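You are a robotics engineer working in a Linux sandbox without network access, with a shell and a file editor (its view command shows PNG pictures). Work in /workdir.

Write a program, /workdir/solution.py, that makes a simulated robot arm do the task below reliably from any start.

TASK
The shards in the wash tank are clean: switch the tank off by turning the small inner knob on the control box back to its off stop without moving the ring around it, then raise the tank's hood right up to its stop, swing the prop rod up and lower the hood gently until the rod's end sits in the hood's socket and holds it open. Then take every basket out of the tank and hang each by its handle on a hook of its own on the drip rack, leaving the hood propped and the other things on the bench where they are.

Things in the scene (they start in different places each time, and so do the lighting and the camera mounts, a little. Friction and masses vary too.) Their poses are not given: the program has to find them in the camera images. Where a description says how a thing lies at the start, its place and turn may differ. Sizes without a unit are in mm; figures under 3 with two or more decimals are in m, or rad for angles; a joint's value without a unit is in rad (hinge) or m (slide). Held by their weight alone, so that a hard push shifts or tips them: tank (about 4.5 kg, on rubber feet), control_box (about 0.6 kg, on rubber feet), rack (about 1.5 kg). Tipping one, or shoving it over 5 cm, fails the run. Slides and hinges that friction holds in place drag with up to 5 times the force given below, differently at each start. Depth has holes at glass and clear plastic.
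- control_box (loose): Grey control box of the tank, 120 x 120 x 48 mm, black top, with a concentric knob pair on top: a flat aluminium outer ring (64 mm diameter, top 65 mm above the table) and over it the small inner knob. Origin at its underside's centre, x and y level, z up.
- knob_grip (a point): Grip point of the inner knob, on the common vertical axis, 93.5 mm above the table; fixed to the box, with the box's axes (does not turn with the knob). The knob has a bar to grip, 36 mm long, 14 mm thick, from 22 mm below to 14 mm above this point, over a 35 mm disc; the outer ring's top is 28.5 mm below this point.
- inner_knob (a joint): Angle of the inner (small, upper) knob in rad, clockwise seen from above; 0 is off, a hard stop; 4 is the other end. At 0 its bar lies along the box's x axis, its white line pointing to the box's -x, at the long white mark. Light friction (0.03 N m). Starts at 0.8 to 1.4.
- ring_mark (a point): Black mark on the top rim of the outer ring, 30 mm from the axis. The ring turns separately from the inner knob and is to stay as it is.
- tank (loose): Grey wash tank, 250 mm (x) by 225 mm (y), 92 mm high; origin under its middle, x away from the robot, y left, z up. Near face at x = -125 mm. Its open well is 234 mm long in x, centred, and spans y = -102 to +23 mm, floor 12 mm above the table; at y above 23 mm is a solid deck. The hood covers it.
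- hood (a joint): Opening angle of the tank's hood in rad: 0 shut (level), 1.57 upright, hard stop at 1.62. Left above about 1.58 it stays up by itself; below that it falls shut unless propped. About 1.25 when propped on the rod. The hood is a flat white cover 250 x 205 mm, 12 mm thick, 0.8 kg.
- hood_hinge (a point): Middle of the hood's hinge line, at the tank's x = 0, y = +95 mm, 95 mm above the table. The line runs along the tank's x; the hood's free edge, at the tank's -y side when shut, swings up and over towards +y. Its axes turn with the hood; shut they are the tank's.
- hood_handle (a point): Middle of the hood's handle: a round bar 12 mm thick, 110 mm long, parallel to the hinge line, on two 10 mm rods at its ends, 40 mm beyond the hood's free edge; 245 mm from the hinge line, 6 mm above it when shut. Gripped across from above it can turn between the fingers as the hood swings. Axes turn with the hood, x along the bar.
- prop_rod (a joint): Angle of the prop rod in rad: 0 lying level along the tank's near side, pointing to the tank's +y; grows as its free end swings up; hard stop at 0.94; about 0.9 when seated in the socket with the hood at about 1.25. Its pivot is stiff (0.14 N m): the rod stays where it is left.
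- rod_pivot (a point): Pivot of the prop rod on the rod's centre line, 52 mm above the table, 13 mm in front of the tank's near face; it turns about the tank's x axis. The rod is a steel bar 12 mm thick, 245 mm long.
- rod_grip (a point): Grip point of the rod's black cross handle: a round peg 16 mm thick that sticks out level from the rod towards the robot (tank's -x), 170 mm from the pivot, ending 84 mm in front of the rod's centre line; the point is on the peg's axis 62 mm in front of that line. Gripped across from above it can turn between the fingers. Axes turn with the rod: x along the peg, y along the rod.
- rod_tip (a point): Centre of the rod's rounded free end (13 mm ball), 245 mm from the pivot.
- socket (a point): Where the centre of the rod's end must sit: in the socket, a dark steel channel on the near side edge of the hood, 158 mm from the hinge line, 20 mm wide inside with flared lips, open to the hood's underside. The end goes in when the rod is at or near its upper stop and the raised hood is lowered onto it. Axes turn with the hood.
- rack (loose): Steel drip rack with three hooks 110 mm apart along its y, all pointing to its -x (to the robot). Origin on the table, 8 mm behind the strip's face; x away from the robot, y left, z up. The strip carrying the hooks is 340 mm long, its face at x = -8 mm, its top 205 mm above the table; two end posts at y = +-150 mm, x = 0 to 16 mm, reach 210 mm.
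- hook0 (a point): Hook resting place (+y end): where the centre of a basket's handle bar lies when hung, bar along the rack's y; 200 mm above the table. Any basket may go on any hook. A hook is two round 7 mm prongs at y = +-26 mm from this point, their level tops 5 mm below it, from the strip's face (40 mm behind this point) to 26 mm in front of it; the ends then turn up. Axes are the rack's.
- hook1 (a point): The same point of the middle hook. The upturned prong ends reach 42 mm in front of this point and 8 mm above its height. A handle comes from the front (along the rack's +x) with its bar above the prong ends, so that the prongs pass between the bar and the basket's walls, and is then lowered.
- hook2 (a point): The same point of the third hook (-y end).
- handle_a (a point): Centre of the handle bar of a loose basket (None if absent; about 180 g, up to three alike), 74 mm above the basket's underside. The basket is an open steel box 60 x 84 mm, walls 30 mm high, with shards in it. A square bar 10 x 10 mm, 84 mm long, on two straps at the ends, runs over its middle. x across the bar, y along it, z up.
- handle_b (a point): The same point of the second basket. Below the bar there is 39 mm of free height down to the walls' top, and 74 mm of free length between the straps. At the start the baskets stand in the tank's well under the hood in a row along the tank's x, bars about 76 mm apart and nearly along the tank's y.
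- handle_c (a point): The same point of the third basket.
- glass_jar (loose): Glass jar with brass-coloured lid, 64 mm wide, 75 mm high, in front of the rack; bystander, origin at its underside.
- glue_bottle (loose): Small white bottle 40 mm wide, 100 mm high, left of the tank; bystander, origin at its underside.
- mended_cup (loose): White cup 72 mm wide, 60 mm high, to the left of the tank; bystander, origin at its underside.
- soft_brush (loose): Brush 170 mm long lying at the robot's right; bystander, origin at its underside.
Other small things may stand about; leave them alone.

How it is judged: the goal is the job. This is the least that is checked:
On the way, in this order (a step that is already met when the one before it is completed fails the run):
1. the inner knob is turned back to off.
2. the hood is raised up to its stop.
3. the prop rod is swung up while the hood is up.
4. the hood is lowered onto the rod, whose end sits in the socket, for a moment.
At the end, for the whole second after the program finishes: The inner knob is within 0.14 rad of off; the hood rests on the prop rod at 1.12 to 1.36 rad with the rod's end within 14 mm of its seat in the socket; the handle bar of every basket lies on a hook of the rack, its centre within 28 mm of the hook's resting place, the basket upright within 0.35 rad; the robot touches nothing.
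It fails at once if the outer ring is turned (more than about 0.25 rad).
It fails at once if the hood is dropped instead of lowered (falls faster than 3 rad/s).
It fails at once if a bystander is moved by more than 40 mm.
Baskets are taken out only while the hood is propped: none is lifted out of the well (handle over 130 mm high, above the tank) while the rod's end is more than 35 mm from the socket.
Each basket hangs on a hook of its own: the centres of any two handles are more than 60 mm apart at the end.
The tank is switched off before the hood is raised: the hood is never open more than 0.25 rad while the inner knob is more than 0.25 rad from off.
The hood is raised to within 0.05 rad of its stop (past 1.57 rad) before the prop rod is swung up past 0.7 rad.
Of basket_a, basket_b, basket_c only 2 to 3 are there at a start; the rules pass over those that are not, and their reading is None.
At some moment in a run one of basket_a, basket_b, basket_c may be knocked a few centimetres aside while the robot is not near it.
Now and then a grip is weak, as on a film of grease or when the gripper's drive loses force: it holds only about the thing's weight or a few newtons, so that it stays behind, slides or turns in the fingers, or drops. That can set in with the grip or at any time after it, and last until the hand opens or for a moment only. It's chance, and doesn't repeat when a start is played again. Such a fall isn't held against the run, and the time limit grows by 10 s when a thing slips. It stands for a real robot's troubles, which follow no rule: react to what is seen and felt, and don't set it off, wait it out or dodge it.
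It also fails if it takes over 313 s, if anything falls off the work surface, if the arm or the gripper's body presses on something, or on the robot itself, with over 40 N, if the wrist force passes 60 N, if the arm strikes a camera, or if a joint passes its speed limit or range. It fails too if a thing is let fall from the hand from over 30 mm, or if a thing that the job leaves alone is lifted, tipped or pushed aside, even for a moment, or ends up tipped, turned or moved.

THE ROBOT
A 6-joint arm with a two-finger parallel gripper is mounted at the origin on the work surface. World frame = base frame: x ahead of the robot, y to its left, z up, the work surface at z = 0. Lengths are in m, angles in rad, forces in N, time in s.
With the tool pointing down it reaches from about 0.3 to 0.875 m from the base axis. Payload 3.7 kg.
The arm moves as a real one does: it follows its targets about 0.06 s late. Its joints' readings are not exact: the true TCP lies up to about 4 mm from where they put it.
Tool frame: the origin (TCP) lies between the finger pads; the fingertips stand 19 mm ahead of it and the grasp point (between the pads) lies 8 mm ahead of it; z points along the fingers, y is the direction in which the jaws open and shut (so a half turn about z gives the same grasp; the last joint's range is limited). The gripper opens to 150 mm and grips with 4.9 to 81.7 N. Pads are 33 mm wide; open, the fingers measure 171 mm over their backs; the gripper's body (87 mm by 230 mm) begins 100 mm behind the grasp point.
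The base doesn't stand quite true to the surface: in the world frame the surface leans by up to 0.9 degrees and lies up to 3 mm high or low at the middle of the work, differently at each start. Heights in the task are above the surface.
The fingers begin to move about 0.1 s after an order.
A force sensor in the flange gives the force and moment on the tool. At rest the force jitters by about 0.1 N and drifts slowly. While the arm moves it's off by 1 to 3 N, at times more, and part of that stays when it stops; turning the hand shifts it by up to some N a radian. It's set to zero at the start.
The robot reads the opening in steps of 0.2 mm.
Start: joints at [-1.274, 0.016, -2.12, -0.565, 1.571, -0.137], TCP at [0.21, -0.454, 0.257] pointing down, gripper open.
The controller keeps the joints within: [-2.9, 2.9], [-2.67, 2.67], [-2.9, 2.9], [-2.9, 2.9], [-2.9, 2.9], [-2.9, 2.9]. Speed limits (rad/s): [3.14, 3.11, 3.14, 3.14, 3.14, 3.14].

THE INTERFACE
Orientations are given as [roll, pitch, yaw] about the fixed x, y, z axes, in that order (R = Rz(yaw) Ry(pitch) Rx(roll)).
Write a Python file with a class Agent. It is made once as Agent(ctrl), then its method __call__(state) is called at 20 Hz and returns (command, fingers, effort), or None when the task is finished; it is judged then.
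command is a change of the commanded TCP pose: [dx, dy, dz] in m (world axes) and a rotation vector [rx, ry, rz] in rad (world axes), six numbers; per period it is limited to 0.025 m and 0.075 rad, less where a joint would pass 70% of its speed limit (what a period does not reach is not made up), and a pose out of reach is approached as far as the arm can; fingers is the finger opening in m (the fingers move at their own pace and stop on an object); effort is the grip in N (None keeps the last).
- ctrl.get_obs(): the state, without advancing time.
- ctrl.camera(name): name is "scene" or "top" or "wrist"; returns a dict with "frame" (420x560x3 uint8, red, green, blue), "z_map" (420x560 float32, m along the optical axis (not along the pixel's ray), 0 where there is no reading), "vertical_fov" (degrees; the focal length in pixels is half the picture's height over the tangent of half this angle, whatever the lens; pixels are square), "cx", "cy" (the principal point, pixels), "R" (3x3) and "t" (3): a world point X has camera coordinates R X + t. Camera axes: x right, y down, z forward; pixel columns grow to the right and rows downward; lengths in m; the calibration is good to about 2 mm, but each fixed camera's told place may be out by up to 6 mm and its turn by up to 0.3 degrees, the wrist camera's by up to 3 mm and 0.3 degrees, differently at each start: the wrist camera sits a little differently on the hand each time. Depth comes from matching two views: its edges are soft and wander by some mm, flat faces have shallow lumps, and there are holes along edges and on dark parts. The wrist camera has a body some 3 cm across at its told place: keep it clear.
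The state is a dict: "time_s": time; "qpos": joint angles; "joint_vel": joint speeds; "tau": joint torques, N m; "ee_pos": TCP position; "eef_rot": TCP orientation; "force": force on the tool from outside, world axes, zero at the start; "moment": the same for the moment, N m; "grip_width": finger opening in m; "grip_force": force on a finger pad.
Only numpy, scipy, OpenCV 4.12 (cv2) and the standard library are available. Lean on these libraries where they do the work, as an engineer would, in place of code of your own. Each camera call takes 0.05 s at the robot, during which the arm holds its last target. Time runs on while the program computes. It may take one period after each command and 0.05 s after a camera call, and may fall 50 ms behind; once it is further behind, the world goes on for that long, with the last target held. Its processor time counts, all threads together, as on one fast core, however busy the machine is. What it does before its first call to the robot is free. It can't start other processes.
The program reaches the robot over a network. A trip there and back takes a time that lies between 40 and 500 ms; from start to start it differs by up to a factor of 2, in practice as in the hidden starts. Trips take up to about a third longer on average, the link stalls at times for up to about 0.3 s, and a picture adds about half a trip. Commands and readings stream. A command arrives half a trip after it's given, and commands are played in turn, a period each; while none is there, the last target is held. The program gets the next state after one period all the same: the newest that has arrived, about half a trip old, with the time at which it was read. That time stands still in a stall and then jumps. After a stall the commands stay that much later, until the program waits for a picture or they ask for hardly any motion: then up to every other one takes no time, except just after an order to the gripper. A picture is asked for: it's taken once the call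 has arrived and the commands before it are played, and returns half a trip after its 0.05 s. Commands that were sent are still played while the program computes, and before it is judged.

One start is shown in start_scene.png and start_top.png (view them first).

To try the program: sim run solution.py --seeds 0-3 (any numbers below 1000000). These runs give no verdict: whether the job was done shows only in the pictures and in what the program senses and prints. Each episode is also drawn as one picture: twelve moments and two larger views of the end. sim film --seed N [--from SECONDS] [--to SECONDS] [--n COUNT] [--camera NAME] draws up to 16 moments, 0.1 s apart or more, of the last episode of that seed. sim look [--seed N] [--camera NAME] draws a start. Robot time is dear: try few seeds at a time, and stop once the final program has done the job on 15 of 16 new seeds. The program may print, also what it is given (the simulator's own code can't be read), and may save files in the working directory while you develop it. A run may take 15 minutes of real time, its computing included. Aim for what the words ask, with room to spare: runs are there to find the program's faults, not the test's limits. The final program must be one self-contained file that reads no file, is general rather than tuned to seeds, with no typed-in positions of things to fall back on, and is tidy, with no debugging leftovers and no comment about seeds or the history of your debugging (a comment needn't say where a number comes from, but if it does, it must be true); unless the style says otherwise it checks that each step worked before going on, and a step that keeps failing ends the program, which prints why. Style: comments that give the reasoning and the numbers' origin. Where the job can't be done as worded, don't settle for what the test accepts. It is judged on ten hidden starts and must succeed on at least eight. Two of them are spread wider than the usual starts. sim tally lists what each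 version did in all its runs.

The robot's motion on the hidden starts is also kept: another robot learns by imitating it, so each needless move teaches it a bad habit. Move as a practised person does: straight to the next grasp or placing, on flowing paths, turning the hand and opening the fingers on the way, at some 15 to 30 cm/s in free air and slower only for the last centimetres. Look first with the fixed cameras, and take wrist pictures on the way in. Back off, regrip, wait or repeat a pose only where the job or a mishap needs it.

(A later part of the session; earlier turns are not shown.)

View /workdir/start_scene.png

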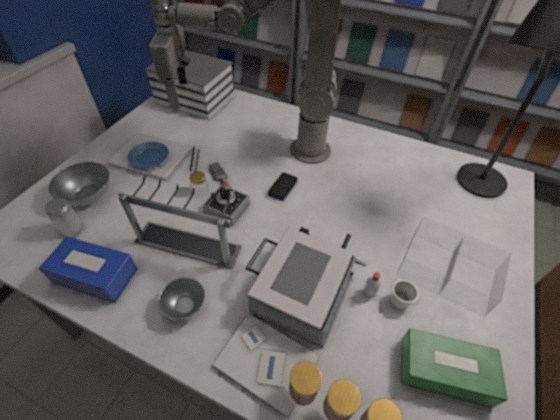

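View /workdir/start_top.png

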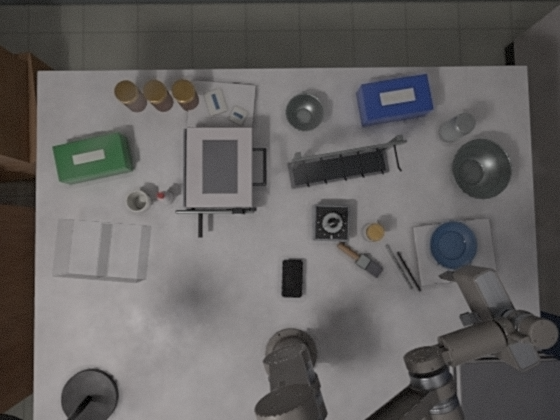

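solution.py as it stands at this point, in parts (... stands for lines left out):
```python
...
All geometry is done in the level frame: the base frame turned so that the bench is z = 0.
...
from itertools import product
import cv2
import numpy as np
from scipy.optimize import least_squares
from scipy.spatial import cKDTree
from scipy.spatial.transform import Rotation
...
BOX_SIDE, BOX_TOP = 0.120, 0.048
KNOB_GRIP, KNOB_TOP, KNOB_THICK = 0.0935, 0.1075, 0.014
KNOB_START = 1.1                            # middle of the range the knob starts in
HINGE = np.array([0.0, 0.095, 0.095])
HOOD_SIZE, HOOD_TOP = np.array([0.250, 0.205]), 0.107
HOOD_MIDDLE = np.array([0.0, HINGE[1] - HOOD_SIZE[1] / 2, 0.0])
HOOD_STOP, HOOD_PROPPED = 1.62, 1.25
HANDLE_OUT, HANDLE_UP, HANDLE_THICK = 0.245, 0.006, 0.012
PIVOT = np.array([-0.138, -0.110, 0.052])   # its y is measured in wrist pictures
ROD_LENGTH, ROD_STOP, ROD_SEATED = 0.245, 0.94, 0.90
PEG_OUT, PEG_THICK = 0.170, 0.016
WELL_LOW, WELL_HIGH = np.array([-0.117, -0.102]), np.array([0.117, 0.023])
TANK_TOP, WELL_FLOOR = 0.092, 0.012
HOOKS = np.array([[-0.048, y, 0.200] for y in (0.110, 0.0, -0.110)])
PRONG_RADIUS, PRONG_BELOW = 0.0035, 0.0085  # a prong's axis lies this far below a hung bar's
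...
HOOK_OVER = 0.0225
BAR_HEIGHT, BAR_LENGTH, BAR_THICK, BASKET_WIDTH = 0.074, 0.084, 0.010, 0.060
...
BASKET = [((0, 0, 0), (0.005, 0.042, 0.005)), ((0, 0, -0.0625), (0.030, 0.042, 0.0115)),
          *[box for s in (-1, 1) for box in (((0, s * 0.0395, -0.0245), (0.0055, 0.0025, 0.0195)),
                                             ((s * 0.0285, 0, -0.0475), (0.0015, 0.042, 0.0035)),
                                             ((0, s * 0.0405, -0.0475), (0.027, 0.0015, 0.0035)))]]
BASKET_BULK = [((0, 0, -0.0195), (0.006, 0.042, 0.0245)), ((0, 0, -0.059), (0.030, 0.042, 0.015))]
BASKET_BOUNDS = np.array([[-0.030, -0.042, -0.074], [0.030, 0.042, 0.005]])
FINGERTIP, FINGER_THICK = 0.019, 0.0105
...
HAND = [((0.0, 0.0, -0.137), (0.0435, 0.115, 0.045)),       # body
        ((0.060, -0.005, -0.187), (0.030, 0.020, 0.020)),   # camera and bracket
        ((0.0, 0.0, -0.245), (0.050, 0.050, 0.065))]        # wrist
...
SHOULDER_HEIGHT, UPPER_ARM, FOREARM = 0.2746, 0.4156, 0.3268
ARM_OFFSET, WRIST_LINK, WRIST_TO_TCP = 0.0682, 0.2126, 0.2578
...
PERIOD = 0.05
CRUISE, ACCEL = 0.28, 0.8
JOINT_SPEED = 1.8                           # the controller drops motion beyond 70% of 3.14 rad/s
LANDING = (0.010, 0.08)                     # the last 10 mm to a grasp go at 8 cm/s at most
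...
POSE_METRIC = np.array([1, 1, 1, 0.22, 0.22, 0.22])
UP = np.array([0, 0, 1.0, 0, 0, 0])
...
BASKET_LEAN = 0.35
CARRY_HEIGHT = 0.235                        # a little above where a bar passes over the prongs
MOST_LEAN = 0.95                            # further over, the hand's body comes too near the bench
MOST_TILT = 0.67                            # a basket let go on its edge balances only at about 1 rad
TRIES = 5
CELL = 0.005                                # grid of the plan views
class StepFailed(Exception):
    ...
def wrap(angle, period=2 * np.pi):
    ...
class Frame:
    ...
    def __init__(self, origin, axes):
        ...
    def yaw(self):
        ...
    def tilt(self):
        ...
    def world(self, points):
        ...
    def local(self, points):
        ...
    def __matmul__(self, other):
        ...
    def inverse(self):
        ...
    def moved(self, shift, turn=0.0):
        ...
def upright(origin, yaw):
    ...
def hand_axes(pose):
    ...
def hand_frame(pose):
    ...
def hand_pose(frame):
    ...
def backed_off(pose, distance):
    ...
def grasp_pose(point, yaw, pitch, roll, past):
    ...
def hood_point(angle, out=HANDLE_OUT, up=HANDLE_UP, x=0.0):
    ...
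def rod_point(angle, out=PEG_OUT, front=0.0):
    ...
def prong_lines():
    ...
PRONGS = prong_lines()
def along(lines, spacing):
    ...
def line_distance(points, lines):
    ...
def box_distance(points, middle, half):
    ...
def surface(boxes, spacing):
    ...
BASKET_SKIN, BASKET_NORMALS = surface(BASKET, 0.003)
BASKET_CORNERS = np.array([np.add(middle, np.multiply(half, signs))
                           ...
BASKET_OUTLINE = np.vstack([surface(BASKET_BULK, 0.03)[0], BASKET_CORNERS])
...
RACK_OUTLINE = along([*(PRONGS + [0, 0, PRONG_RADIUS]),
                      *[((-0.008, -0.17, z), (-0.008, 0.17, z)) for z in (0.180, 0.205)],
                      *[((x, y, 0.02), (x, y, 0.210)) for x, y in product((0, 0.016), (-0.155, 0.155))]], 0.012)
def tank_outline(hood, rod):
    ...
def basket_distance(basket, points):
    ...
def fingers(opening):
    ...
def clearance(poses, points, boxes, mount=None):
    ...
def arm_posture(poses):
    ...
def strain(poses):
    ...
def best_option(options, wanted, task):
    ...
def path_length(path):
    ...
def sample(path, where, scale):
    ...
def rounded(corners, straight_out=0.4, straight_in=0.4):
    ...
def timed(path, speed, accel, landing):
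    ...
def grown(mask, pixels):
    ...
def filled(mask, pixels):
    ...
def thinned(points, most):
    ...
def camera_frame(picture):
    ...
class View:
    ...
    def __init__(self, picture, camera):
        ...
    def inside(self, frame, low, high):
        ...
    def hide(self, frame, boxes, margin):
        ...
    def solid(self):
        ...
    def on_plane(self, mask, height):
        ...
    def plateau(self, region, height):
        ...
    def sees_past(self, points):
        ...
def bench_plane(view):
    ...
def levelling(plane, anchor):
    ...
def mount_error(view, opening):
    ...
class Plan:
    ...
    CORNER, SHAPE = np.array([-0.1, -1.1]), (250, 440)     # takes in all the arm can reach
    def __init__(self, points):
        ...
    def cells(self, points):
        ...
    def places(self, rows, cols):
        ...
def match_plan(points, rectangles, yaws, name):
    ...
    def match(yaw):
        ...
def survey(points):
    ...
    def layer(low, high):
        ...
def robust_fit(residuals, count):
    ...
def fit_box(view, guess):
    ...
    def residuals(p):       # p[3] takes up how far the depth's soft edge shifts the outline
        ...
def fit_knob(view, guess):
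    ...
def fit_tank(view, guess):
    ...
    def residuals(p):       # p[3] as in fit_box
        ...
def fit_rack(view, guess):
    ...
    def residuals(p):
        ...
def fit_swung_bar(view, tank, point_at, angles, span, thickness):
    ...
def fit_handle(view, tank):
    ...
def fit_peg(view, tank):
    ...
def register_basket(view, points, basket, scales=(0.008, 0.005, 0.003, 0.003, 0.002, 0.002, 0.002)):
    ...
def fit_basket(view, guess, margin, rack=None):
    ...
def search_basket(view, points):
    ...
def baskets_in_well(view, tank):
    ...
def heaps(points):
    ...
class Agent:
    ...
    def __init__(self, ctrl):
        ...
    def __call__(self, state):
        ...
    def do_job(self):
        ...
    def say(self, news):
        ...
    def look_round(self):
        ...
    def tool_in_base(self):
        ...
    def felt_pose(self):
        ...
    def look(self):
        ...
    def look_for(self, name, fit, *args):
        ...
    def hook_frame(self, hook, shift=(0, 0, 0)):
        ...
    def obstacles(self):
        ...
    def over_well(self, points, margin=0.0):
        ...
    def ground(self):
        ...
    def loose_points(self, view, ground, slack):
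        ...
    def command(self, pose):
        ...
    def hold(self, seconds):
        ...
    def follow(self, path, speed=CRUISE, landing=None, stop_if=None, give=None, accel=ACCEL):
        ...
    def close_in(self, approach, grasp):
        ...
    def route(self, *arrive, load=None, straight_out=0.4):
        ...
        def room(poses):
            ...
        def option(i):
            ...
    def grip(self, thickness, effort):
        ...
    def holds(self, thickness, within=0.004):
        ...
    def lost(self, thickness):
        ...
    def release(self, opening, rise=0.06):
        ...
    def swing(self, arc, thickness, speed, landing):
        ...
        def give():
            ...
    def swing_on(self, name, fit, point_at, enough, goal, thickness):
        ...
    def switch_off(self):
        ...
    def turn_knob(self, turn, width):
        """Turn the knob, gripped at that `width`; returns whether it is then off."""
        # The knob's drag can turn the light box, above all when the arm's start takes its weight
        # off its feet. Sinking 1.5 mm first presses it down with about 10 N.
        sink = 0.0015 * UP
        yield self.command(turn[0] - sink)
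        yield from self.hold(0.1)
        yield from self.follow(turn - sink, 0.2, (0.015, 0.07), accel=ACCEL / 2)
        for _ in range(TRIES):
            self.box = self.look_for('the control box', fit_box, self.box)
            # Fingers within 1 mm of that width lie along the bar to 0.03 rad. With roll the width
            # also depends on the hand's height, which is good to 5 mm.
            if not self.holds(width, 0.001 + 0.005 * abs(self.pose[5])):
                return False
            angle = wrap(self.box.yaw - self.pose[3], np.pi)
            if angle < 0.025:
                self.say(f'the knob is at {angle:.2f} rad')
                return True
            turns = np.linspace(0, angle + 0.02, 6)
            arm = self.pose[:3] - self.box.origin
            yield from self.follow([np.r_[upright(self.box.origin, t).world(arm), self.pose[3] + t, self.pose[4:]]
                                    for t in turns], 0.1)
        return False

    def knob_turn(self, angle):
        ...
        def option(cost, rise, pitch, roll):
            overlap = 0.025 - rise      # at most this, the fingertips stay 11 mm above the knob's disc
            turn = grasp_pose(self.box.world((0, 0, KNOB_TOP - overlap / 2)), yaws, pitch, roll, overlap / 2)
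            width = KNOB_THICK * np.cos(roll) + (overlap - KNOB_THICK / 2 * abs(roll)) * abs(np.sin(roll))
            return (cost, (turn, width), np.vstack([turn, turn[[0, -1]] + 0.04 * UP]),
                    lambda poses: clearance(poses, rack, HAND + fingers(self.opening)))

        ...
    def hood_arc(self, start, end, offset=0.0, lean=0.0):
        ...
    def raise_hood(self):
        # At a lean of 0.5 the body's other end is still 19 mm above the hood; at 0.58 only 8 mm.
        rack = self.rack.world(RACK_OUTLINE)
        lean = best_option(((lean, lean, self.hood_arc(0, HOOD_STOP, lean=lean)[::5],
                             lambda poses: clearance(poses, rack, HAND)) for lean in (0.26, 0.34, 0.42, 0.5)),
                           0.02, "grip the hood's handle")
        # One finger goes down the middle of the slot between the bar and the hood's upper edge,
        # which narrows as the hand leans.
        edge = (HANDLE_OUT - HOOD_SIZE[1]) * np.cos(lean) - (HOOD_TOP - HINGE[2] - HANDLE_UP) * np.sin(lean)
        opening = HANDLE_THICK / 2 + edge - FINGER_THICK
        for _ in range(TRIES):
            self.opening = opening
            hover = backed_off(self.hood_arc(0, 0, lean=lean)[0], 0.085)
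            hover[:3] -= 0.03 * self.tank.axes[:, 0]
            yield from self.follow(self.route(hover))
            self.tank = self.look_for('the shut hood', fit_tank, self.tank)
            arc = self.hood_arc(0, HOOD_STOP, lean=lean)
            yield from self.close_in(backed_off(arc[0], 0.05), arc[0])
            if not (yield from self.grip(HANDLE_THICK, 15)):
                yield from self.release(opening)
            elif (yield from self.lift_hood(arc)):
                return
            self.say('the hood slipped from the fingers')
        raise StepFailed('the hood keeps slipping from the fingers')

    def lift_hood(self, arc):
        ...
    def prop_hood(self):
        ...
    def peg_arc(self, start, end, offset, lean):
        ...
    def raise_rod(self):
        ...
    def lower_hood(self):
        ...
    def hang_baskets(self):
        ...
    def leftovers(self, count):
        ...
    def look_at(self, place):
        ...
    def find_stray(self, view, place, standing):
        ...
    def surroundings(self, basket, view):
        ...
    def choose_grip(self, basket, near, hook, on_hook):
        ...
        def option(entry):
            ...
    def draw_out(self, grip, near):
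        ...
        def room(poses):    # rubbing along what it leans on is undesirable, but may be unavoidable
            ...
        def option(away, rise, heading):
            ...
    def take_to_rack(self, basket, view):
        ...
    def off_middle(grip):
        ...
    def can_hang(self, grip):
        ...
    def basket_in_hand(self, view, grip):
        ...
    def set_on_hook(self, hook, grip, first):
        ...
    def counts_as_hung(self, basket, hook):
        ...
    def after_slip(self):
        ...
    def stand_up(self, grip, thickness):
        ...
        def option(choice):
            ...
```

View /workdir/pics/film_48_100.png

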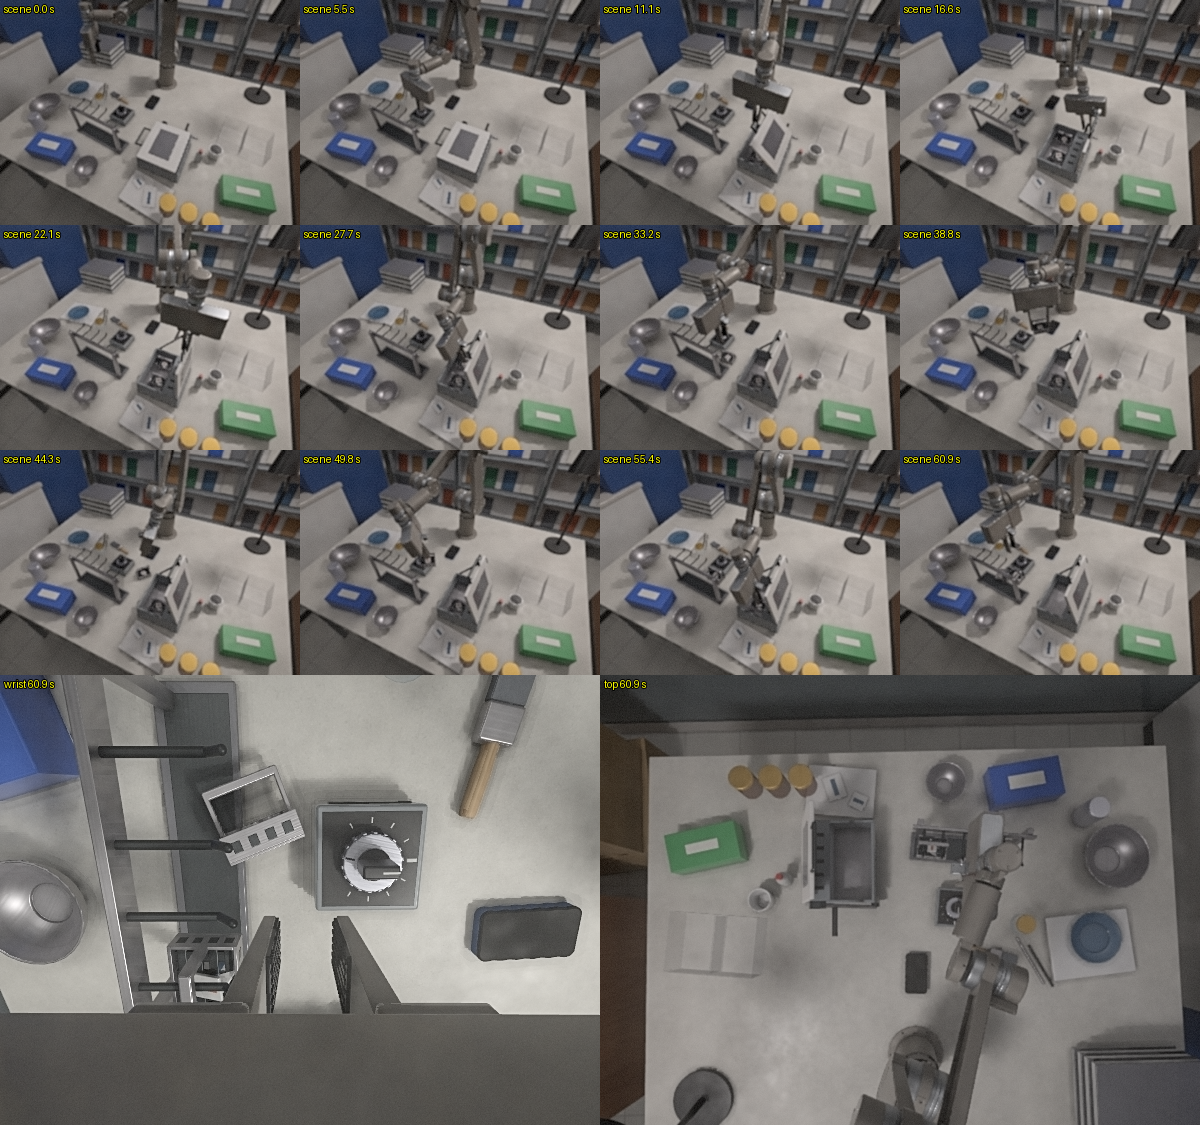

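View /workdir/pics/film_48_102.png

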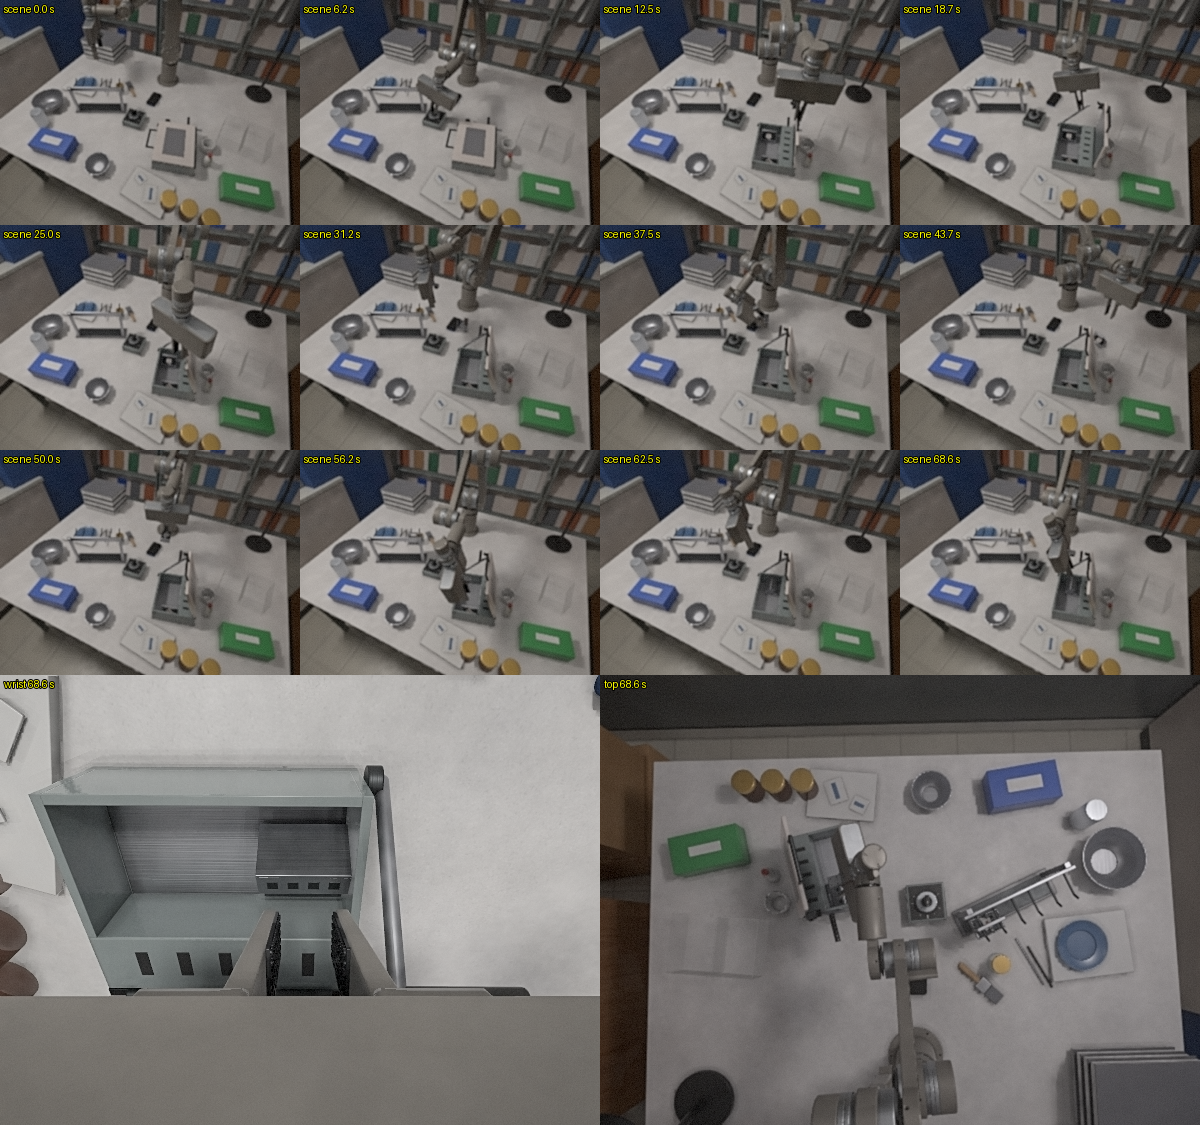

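```bash
cd /workdir && python3 - <<'EOF'
p='solution.py'
s=open(p).read()
def rep(a,b):
    global s
    assert s.count(a)==1,(s.count(a),a)
    s=s.replace(a,b)
rep("overlap = 0.025 - rise      # at most this, the fingertips stay 11 mm above the knob's disc","overlap = 0.025 - rise      # keeps the fingertips at least 11 mm above the knob's disc")
rep("# also depends on the hand's height, which is good to 5 mm.","# also depends on the hand's height, so an error of 5 mm in that is allowed for.")
rep("# At a lean of 0.5 the body's other end is still 19 mm above the hood; at 0.58 only 8 mm.","# The lean ends at 0.5, where the body's other end is down to 19 mm above the hood.")
open(p,'w').write(s)
EOF
awk 'length>120{print FNR": "length}' solution.py; sim run solution.py --seeds 200-203
```

```text
seed 200: ran (49.08 s, 0.38 s of it while the program computed)
  peaks (forces smoothed over 0.04 s; joint_speed as a share of its limit): {'wrist_N': 21.82, 'joint_speed': 0.44}
  printed:
      6.5 s: the knob is at -0.01 rad
     13.3 s: the hood is up at 1.620 rad
     19.5 s: the rod is up at 0.928 rad
     24.1 s: the hood rests at 1.234 rad
     31.8 s: a basket hangs on hook 0, 1 mm from its resting place
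     38.8 s: a basket hangs on hook 1, 1 mm from its resting place
     46.6 s: a basket hangs on hook 2, 1 mm from its resting place
     47.2 s: done, 3 baskets hang on the rack
seed 201: ran (53.48 s, 0.34 s of it while the program computed)
  peaks (forces smoothed over 0.04 s; joint_speed as a share of its limit): {'wrist_N': 21.92, 'joint_speed': 0.45}
  printed:
      7.0 s: the knob is at -0.02 rad
     13.9 s: the hood is up at 1.618 rad
     19.7 s: the rod is up at 0.916 rad
     24.6 s: the hood rests at 1.238 rad
     33.0 s: a basket hangs on hook 0, 1 mm from its resting place
     41.4 s: a basket hangs on hook 1, 2 mm from its resting place
     50.8 s: a basket hangs on hook 2, 2 mm from its resting place
     51.4 s: done, 3 baskets hang on the rack
seed 202: ran (48.98 s, 0.33 s of it while the program computed)
  peaks (forces smoothed over 0.04 s; joint_speed as a share of its limit): {'wrist_N': 21.34, 'joint_speed': 0.53}
  printed:
      6.6 s: the knob is at -0.01 rad
     13.3 s: the hood is up at 1.620 rad
     18.8 s: the rod is up at 0.916 rad
     23.4 s: the hood rests at 1.238 rad
     31.0 s: a basket hangs on hook 0, 0 mm from its resting place
     38.3 s: a basket hangs on hook 1, 0 mm from its resting place
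     46.5 s: a basket hangs on hook 2, 1 mm from its resting place
     47.1 s: done, 3 baskets hang on the rack
seed 203: ran (51.95 s, 0.38 s of it while the program computed)
  peaks (forces smoothed over 0.04 s; joint_speed as a share of its limit): {'wrist_N': 26.72, 'joint_speed': 0.43}
  printed:
      6.7 s: the knob is at -0.02 rad
     13.4 s: the hood is up at 1.622 rad
     19.6 s: the rod is up at 0.928 rad
     24.2 s: the hood rests at 1.236 rad
     32.4 s: a basket hangs on hook 0, 1 mm from its resting place
     40.5 s: a basket hangs on hook 1, 1 mm from its resting place
     49.5 s: a basket hangs on hook 2, 1 mm from its resting place
     50.1 s: done, 3 baskets hang on the rack
seed 200 drawn, picture: /workdir/pics/film_52_200.png
seed 201 drawn, picture: /workdir/pics/film_52_201.png
seed 202 drawn, picture: /workdir/pics/film_52_202.png
seed 203 drawn, picture: /workdir/pics/film_52_203.png
4 run
```

```bash
cd /workdir && sim run solution.py --seeds 204-207; cat > dev/ends.py <<'EOF'
import sys,glob,cv2,numpy as np
ims=[]
for s in sys.argv[1:]:
    f=sorted(glob.glob(f'/workdir/pics/film_*_{s}.png'),key=lambda x:int(x.split('_')[-2]))[-1]
    im=cv2.imread(f); a=np.hstack([cv2.resize(im[450:675,900:],(600,450),interpolation=cv2.INTER_CUBIC),im[-450:,600:]]); cv2.putText(a,s,(520,30),0,1,(0,255,255),2); ims.append(a)
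cv2.imwrite('/workdir/dev/a.png',cv2.resize(np.vstack([np.hstack(ims[i:i+2]) for i in range(0,len(ims),2)]),None,fx=.8,fy=.8,interpolation=cv2.INTER_AREA))
EOF
python3 dev/ends.py 200 201 202 203 204 205 206 207
```

View /workdir/dev/a.png

```text
seed 204: ran (43.89 s, 0.27 s of it while the program computed)
  peaks (forces smoothed over 0.04 s; joint_speed as a share of its limit): {'wrist_N': 17.41, 'joint_speed': 0.51}
  printed:
      7.3 s: the knob is at -0.02 rad
     14.1 s: the hood is up at 1.620 rad
     20.4 s: the rod is up at 0.928 rad
     25.1 s: the hood rests at 1.234 rad
     33.1 s: a basket hangs on hook 0, 1 mm from its resting place
     41.3 s: a basket hangs on hook 1, 1 mm from its resting place
     41.9 s: done, 2 baskets hang on the rack
seed 205: ran (51.53 s, 0.33 s of it while the program computed)
  peaks (forces smoothed over 0.04 s; joint_speed as a share of its limit): {'wrist_N': 22.76, 'joint_speed': 0.58}
  printed:
      6.8 s: the knob is at -0.02 rad
     13.5 s: the hood is up at 1.622 rad
     19.6 s: the rod is up at 0.925 rad
     24.2 s: the hood rests at 1.238 rad
     32.0 s: a basket hangs on hook 0, 1 mm from its resting place
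     40.1 s: a basket hangs on hook 1, 1 mm from its resting place
     49.0 s: a basket hangs on hook 2, 0 mm from its resting place
     49.7 s: done, 3 baskets hang on the rack
seed 206: ran (52.86 s, 0.34 s of it while the program computed)
  peaks (forces smoothed over 0.04 s; joint_speed as a share of its limit): {'wrist_N': 22.56, 'joint_speed': 0.46}
  printed:
      7.2 s: the knob is at -0.01 rad
     14.1 s: the hood is up at 1.618 rad
     20.3 s: the rod is up at 0.925 rad
     25.1 s: the hood rests at 1.254 rad
     33.1 s: a basket hangs on hook 0, 1 mm from its resting place
     41.3 s: a basket hangs on hook 1, 1 mm from its resting place
     50.3 s: a basket hangs on hook 2, 1 mm from its resting place
     50.9 s: done, 3 baskets hang on the rack
seed 207: ran (42.25 s, 0.26 s of it while the program computed)
  peaks (forces smoothed over 0.04 s; joint_speed as a share of its limit): {'wrist_N': 22.19, 'joint_speed': 0.57}
  printed:
      7.1 s: the knob is at -0.02 rad
     14.0 s: the hood is up at 1.624 rad
     19.6 s: the rod is up at 0.910 rad
     24.3 s: the hood rests at 1.242 rad
     32.1 s: a basket hangs on hook 0, 2 mm from its resting place
     39.8 s: a basket hangs on hook 1, 1 mm from its resting place
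     40.4 s: done, 2 baskets hang on the rack
seed 204 drawn, picture: /workdir/pics/film_56_204.png
seed 205 drawn, picture: /workdir/pics/film_56_205.png
seed 206 drawn, picture: /workdir/pics/film_56_206.png
seed 207 drawn, picture: /workdir/pics/film_56_207.png
4 run
```

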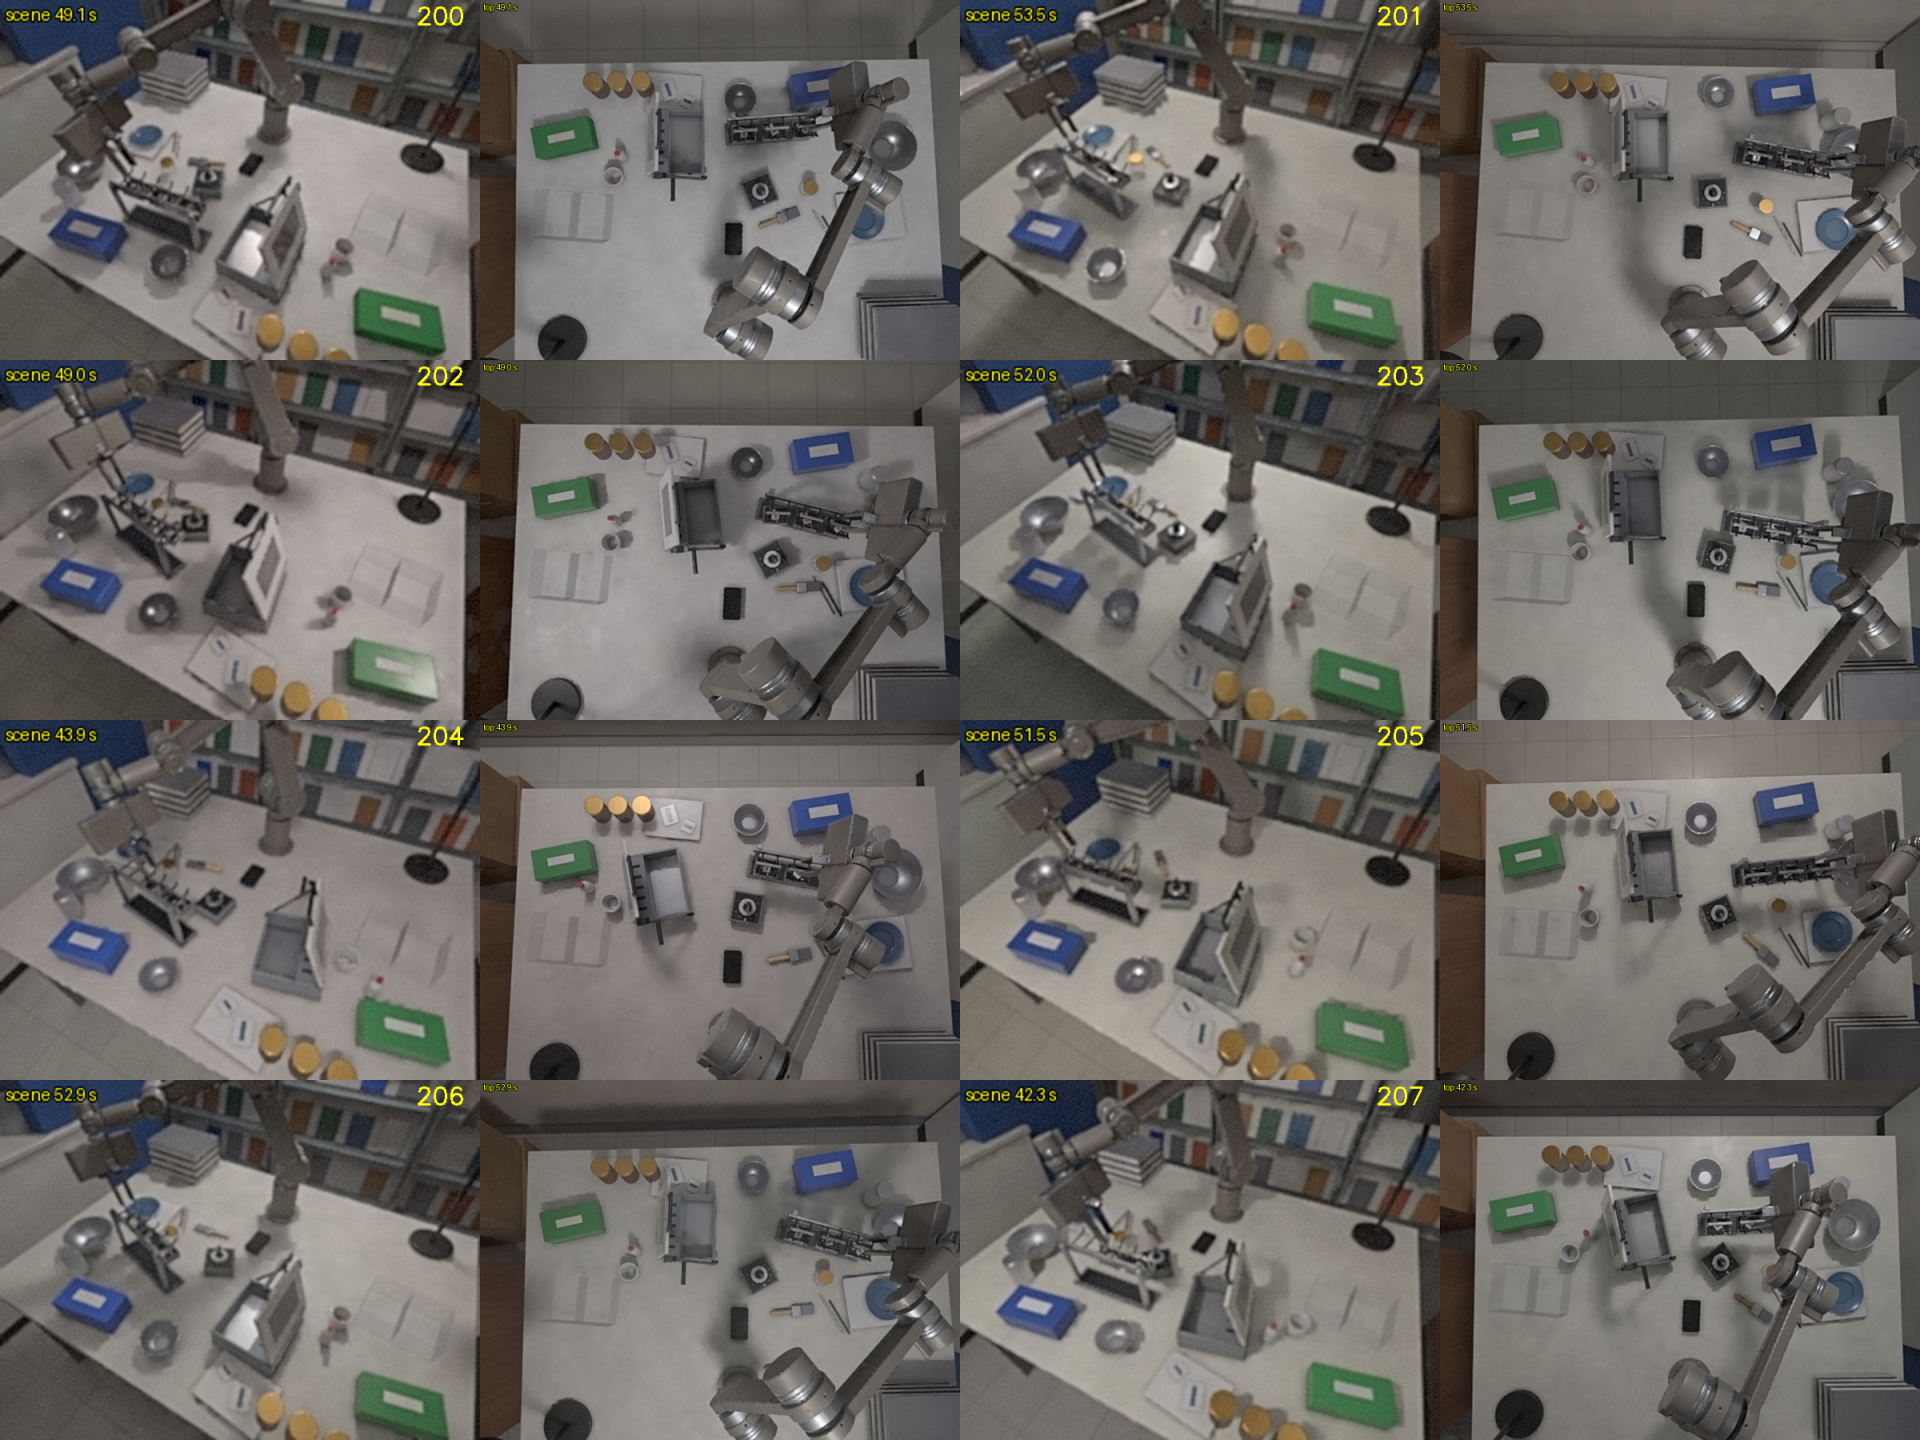

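```bash
cd /workdir && sim run solution.py --seeds 208-211
```

```text
seed 208: ran (51.11 s, 0.33 s of it while the program computed)
  peaks (forces smoothed over 0.04 s; joint_speed as a share of its limit): {'wrist_N': 22.9, 'joint_speed': 0.51}
  printed:
      7.3 s: the knob is at -0.01 rad
     14.2 s: the hood is up at 1.618 rad
     20.0 s: the rod is up at 0.916 rad
     24.7 s: the hood rests at 1.238 rad
     32.6 s: a basket hangs on hook 0, 1 mm from its resting place
     40.1 s: a basket hangs on hook 1, 0 mm from its resting place
     48.4 s: a basket hangs on hook 2, 1 mm from its resting place
     49.0 s: done, 3 baskets hang on the rack
seed 209: ran (43.73 s, 0.27 s of it while the program computed)
  peaks (forces smoothed over 0.04 s; joint_speed as a share of its limit): {'wrist_N': 18.06, 'joint_speed': 0.54}
  printed:
      7.0 s: the knob is at -0.01 rad
     13.9 s: the hood is up at 1.624 rad
     20.1 s: the rod is up at 0.928 rad
     24.9 s: the hood rests at 1.236 rad
     33.1 s: a basket hangs on hook 0, 1 mm from its resting place
     41.2 s: a basket hangs on hook 1, 1 mm from its resting place
     41.9 s: done, 2 baskets hang on the rack
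seed 210: ran (43.31 s, 0.37 s of it while the program computed)
  peaks (forces smoothed over 0.04 s; joint_speed as a share of its limit): {'wrist_N': 21.32, 'joint_speed': 0.48}
  printed:
      6.8 s: the knob is at -0.01 rad
     13.6 s: the hood is up at 1.620 rad
     19.7 s: the rod is up at 0.928 rad
     24.4 s: the hood rests at 1.234 rad
     32.6 s: a basket hangs on hook 0, 1 mm from its resting place
     40.9 s: a basket hangs on hook 1, 1 mm from its resting place
     41.5 s: done, 2 baskets hang on the rack
seed 211: ran (43.9 s, 0.31 s of it while the program computed)
  peaks (forces smoothed over 0.04 s; joint_speed as a share of its limit): {'wrist_N': 21.0, 'joint_speed': 0.45}
  printed:
      7.1 s: the knob is at -0.02 rad
     14.0 s: the hood is up at 1.618 rad
     19.7 s: the rod is up at 0.907 rad
     24.5 s: the hood rests at 1.238 rad
     32.8 s: a basket hangs on hook 0, 0 mm from its resting place
     41.3 s: a basket hangs on hook 1, 0 mm from its resting place
     41.9 s: done, 2 baskets hang on the rack
seed 208 drawn, picture: /workdir/pics/film_60_208.png
seed 209 drawn, picture: /workdir/pics/film_60_209.png
seed 210 drawn, picture: /workdir/pics/film_60_210.png
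seed 211 drawn, picture: /workdir/pics/film_60_211.png
4 run
```

```bash
cd /workdir && sim run solution.py --seeds 212-215; python3 dev/ends.py 208 209 210 211 212 213 214 215; sim tally | tail -7
```

View /workdir/dev/a.png

```text
seed 212: ran (51.94 s, 0.38 s of it while the program computed)
  peaks (forces smoothed over 0.04 s; joint_speed as a share of its limit): {'wrist_N': 27.52, 'joint_speed': 0.48}
  printed:
      7.0 s: the knob is at -0.01 rad
     13.8 s: the hood is up at 1.620 rad
     20.1 s: the rod is up at 0.928 rad
     24.9 s: the hood rests at 1.236 rad
     33.0 s: a basket hangs on hook 0, 1 mm from its resting place
     40.8 s: a basket hangs on hook 1, 1 mm from its resting place
     49.4 s: a basket hangs on hook 2, 1 mm from its resting place
     50.0 s: done, 3 baskets hang on the rack
seed 213: ran (50.76 s, 0.38 s of it while the program computed)
  peaks (forces smoothed over 0.04 s; joint_speed as a share of its limit): {'wrist_N': 18.52, 'joint_speed': 0.54}
  printed:
      6.2 s: the knob is at -0.01 rad
     13.0 s: the hood is up at 1.620 rad
     19.0 s: the rod is up at 0.928 rad
     23.5 s: the hood rests at 1.246 rad
     31.5 s: a basket hangs on hook 0, 1 mm from its resting place
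     39.5 s: a basket hangs on hook 1, 1 mm from its resting place
     48.4 s: a basket hangs on hook 2, 1 mm from its resting place
     49.0 s: done, 3 baskets hang on the rack
seed 214: ran (42.86 s, 0.29 s of it while the program computed)
  peaks (forces smoothed over 0.04 s; joint_speed as a share of its limit): {'wrist_N': 23.99, 'joint_speed': 0.51}
  printed:
      6.8 s: the knob is at -0.01 rad
     13.4 s: the hood is up at 1.620 rad
     19.0 s: the rod is up at 0.919 rad
     23.7 s: the hood rests at 1.244 rad
     31.8 s: a basket hangs on hook 0, 1 mm from its resting place
     40.5 s: a basket hangs on hook 1, 1 mm from its resting place
     41.1 s: done, 2 baskets hang on the rack
seed 215: ran (42.11 s, 0.33 s of it while the program computed)
  peaks (forces smoothed over 0.04 s; joint_speed as a share of its limit): {'wrist_N': 27.86, 'joint_speed': 0.45}
  printed:
      6.9 s: the knob is at -0.01 rad
     13.7 s: the hood is up at 1.618 rad
     20.1 s: the rod is up at 0.931 rad
     24.7 s: the hood rests at 1.246 rad
     32.3 s: a basket hangs on hook 0, 1 mm from its resting place
     39.6 s: a basket hangs on hook 1, 1 mm from its resting place
     40.2 s: done, 2 baskets hang on the rack
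seed 212 drawn, picture: /workdir/pics/film_64_212.png
seed 213 drawn, picture: /workdir/pics/film_64_213.png
seed 214 drawn, picture: /workdir/pics/film_64_214.png
seed 215 drawn, picture: /workdir/pics/film_64_215.png
4 run
version 8, dev/run.py: 3 runs, on seeds 0,3,7; peak wrist force 49 N, highest fall 140 mm, largest shift of a thing to be left alone 22 mm
version 9, dev/run.py: 3 runs, on seeds 0,3,11; peak wrist force 62 N, highest fall 77 mm, largest shift of a thing to be left alone 2 mm
version 10, dev/run.py: 6 runs, on seeds 0-1,3-4,6,9; peak wrist force 26 N, highest fall 0 mm, largest shift of a thing to be left alone 1 mm
version 11, solution.py: 4 runs, on seeds 100-103; peak wrist force 68 N, highest fall 0 mm, largest shift of a thing to be left alone 1 mm
version 12, dev/run.py: 2 runs, on seeds 10,103; peak wrist force 27 N, highest fall 0 mm, largest shift of a thing to be left alone 1 mm
version 13, dev/run.py: 2 runs, on seeds 100,102; peak wrist force 23 N, highest fall 146 mm, largest shift of a thing to be left alone 1 mm
version 14, solution.py as it stands: 16 runs, on seeds 200-215; peak wrist force 28 N, highest fall 0 mm, largest shift of a thing to be left alone 2 mm
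```

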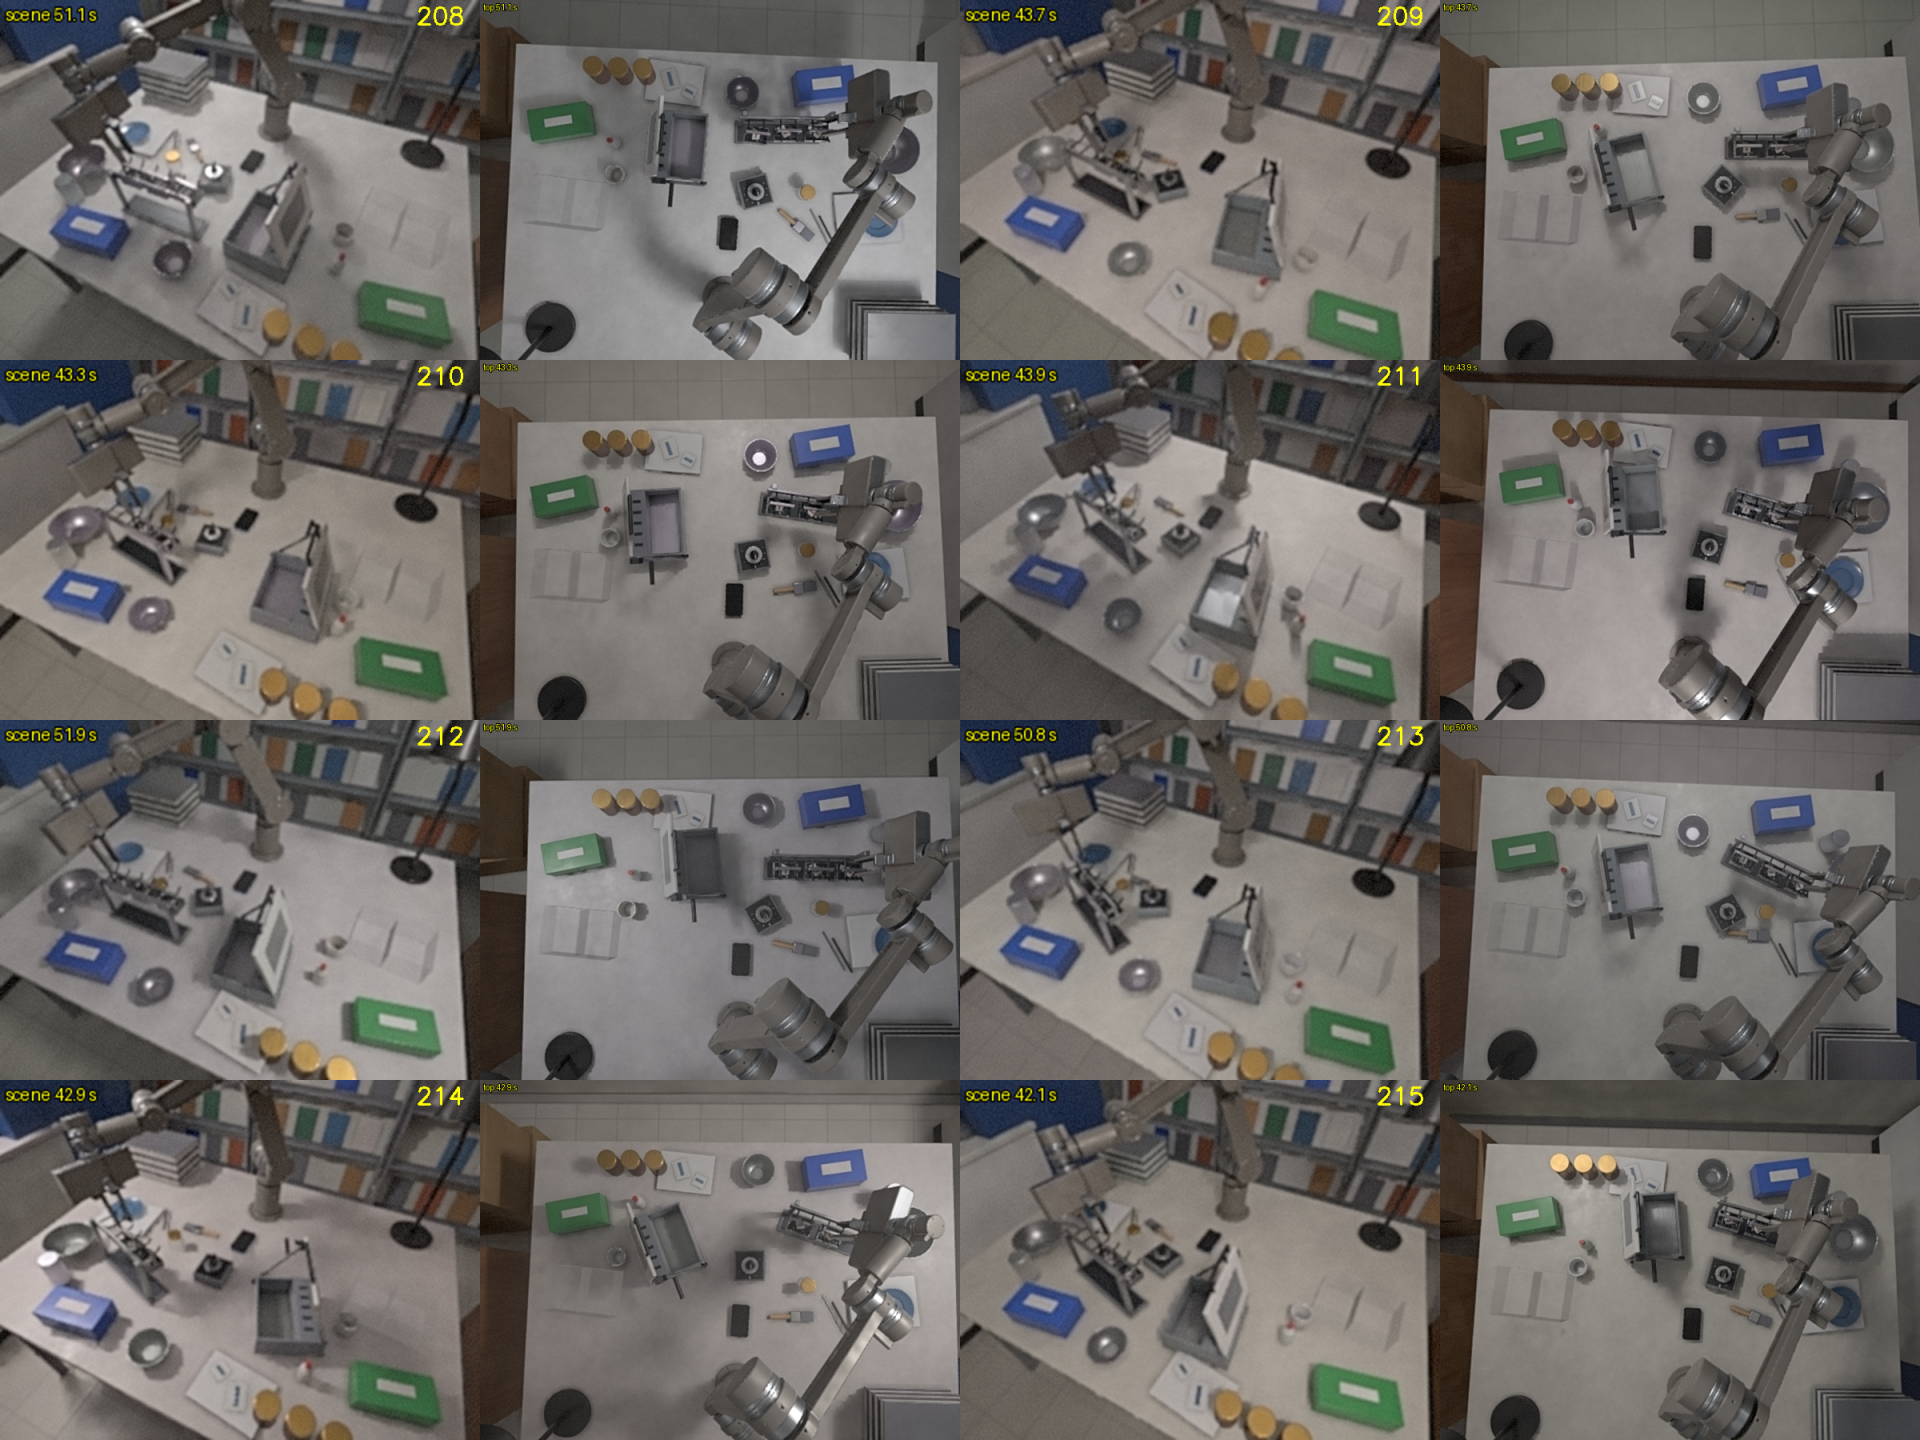

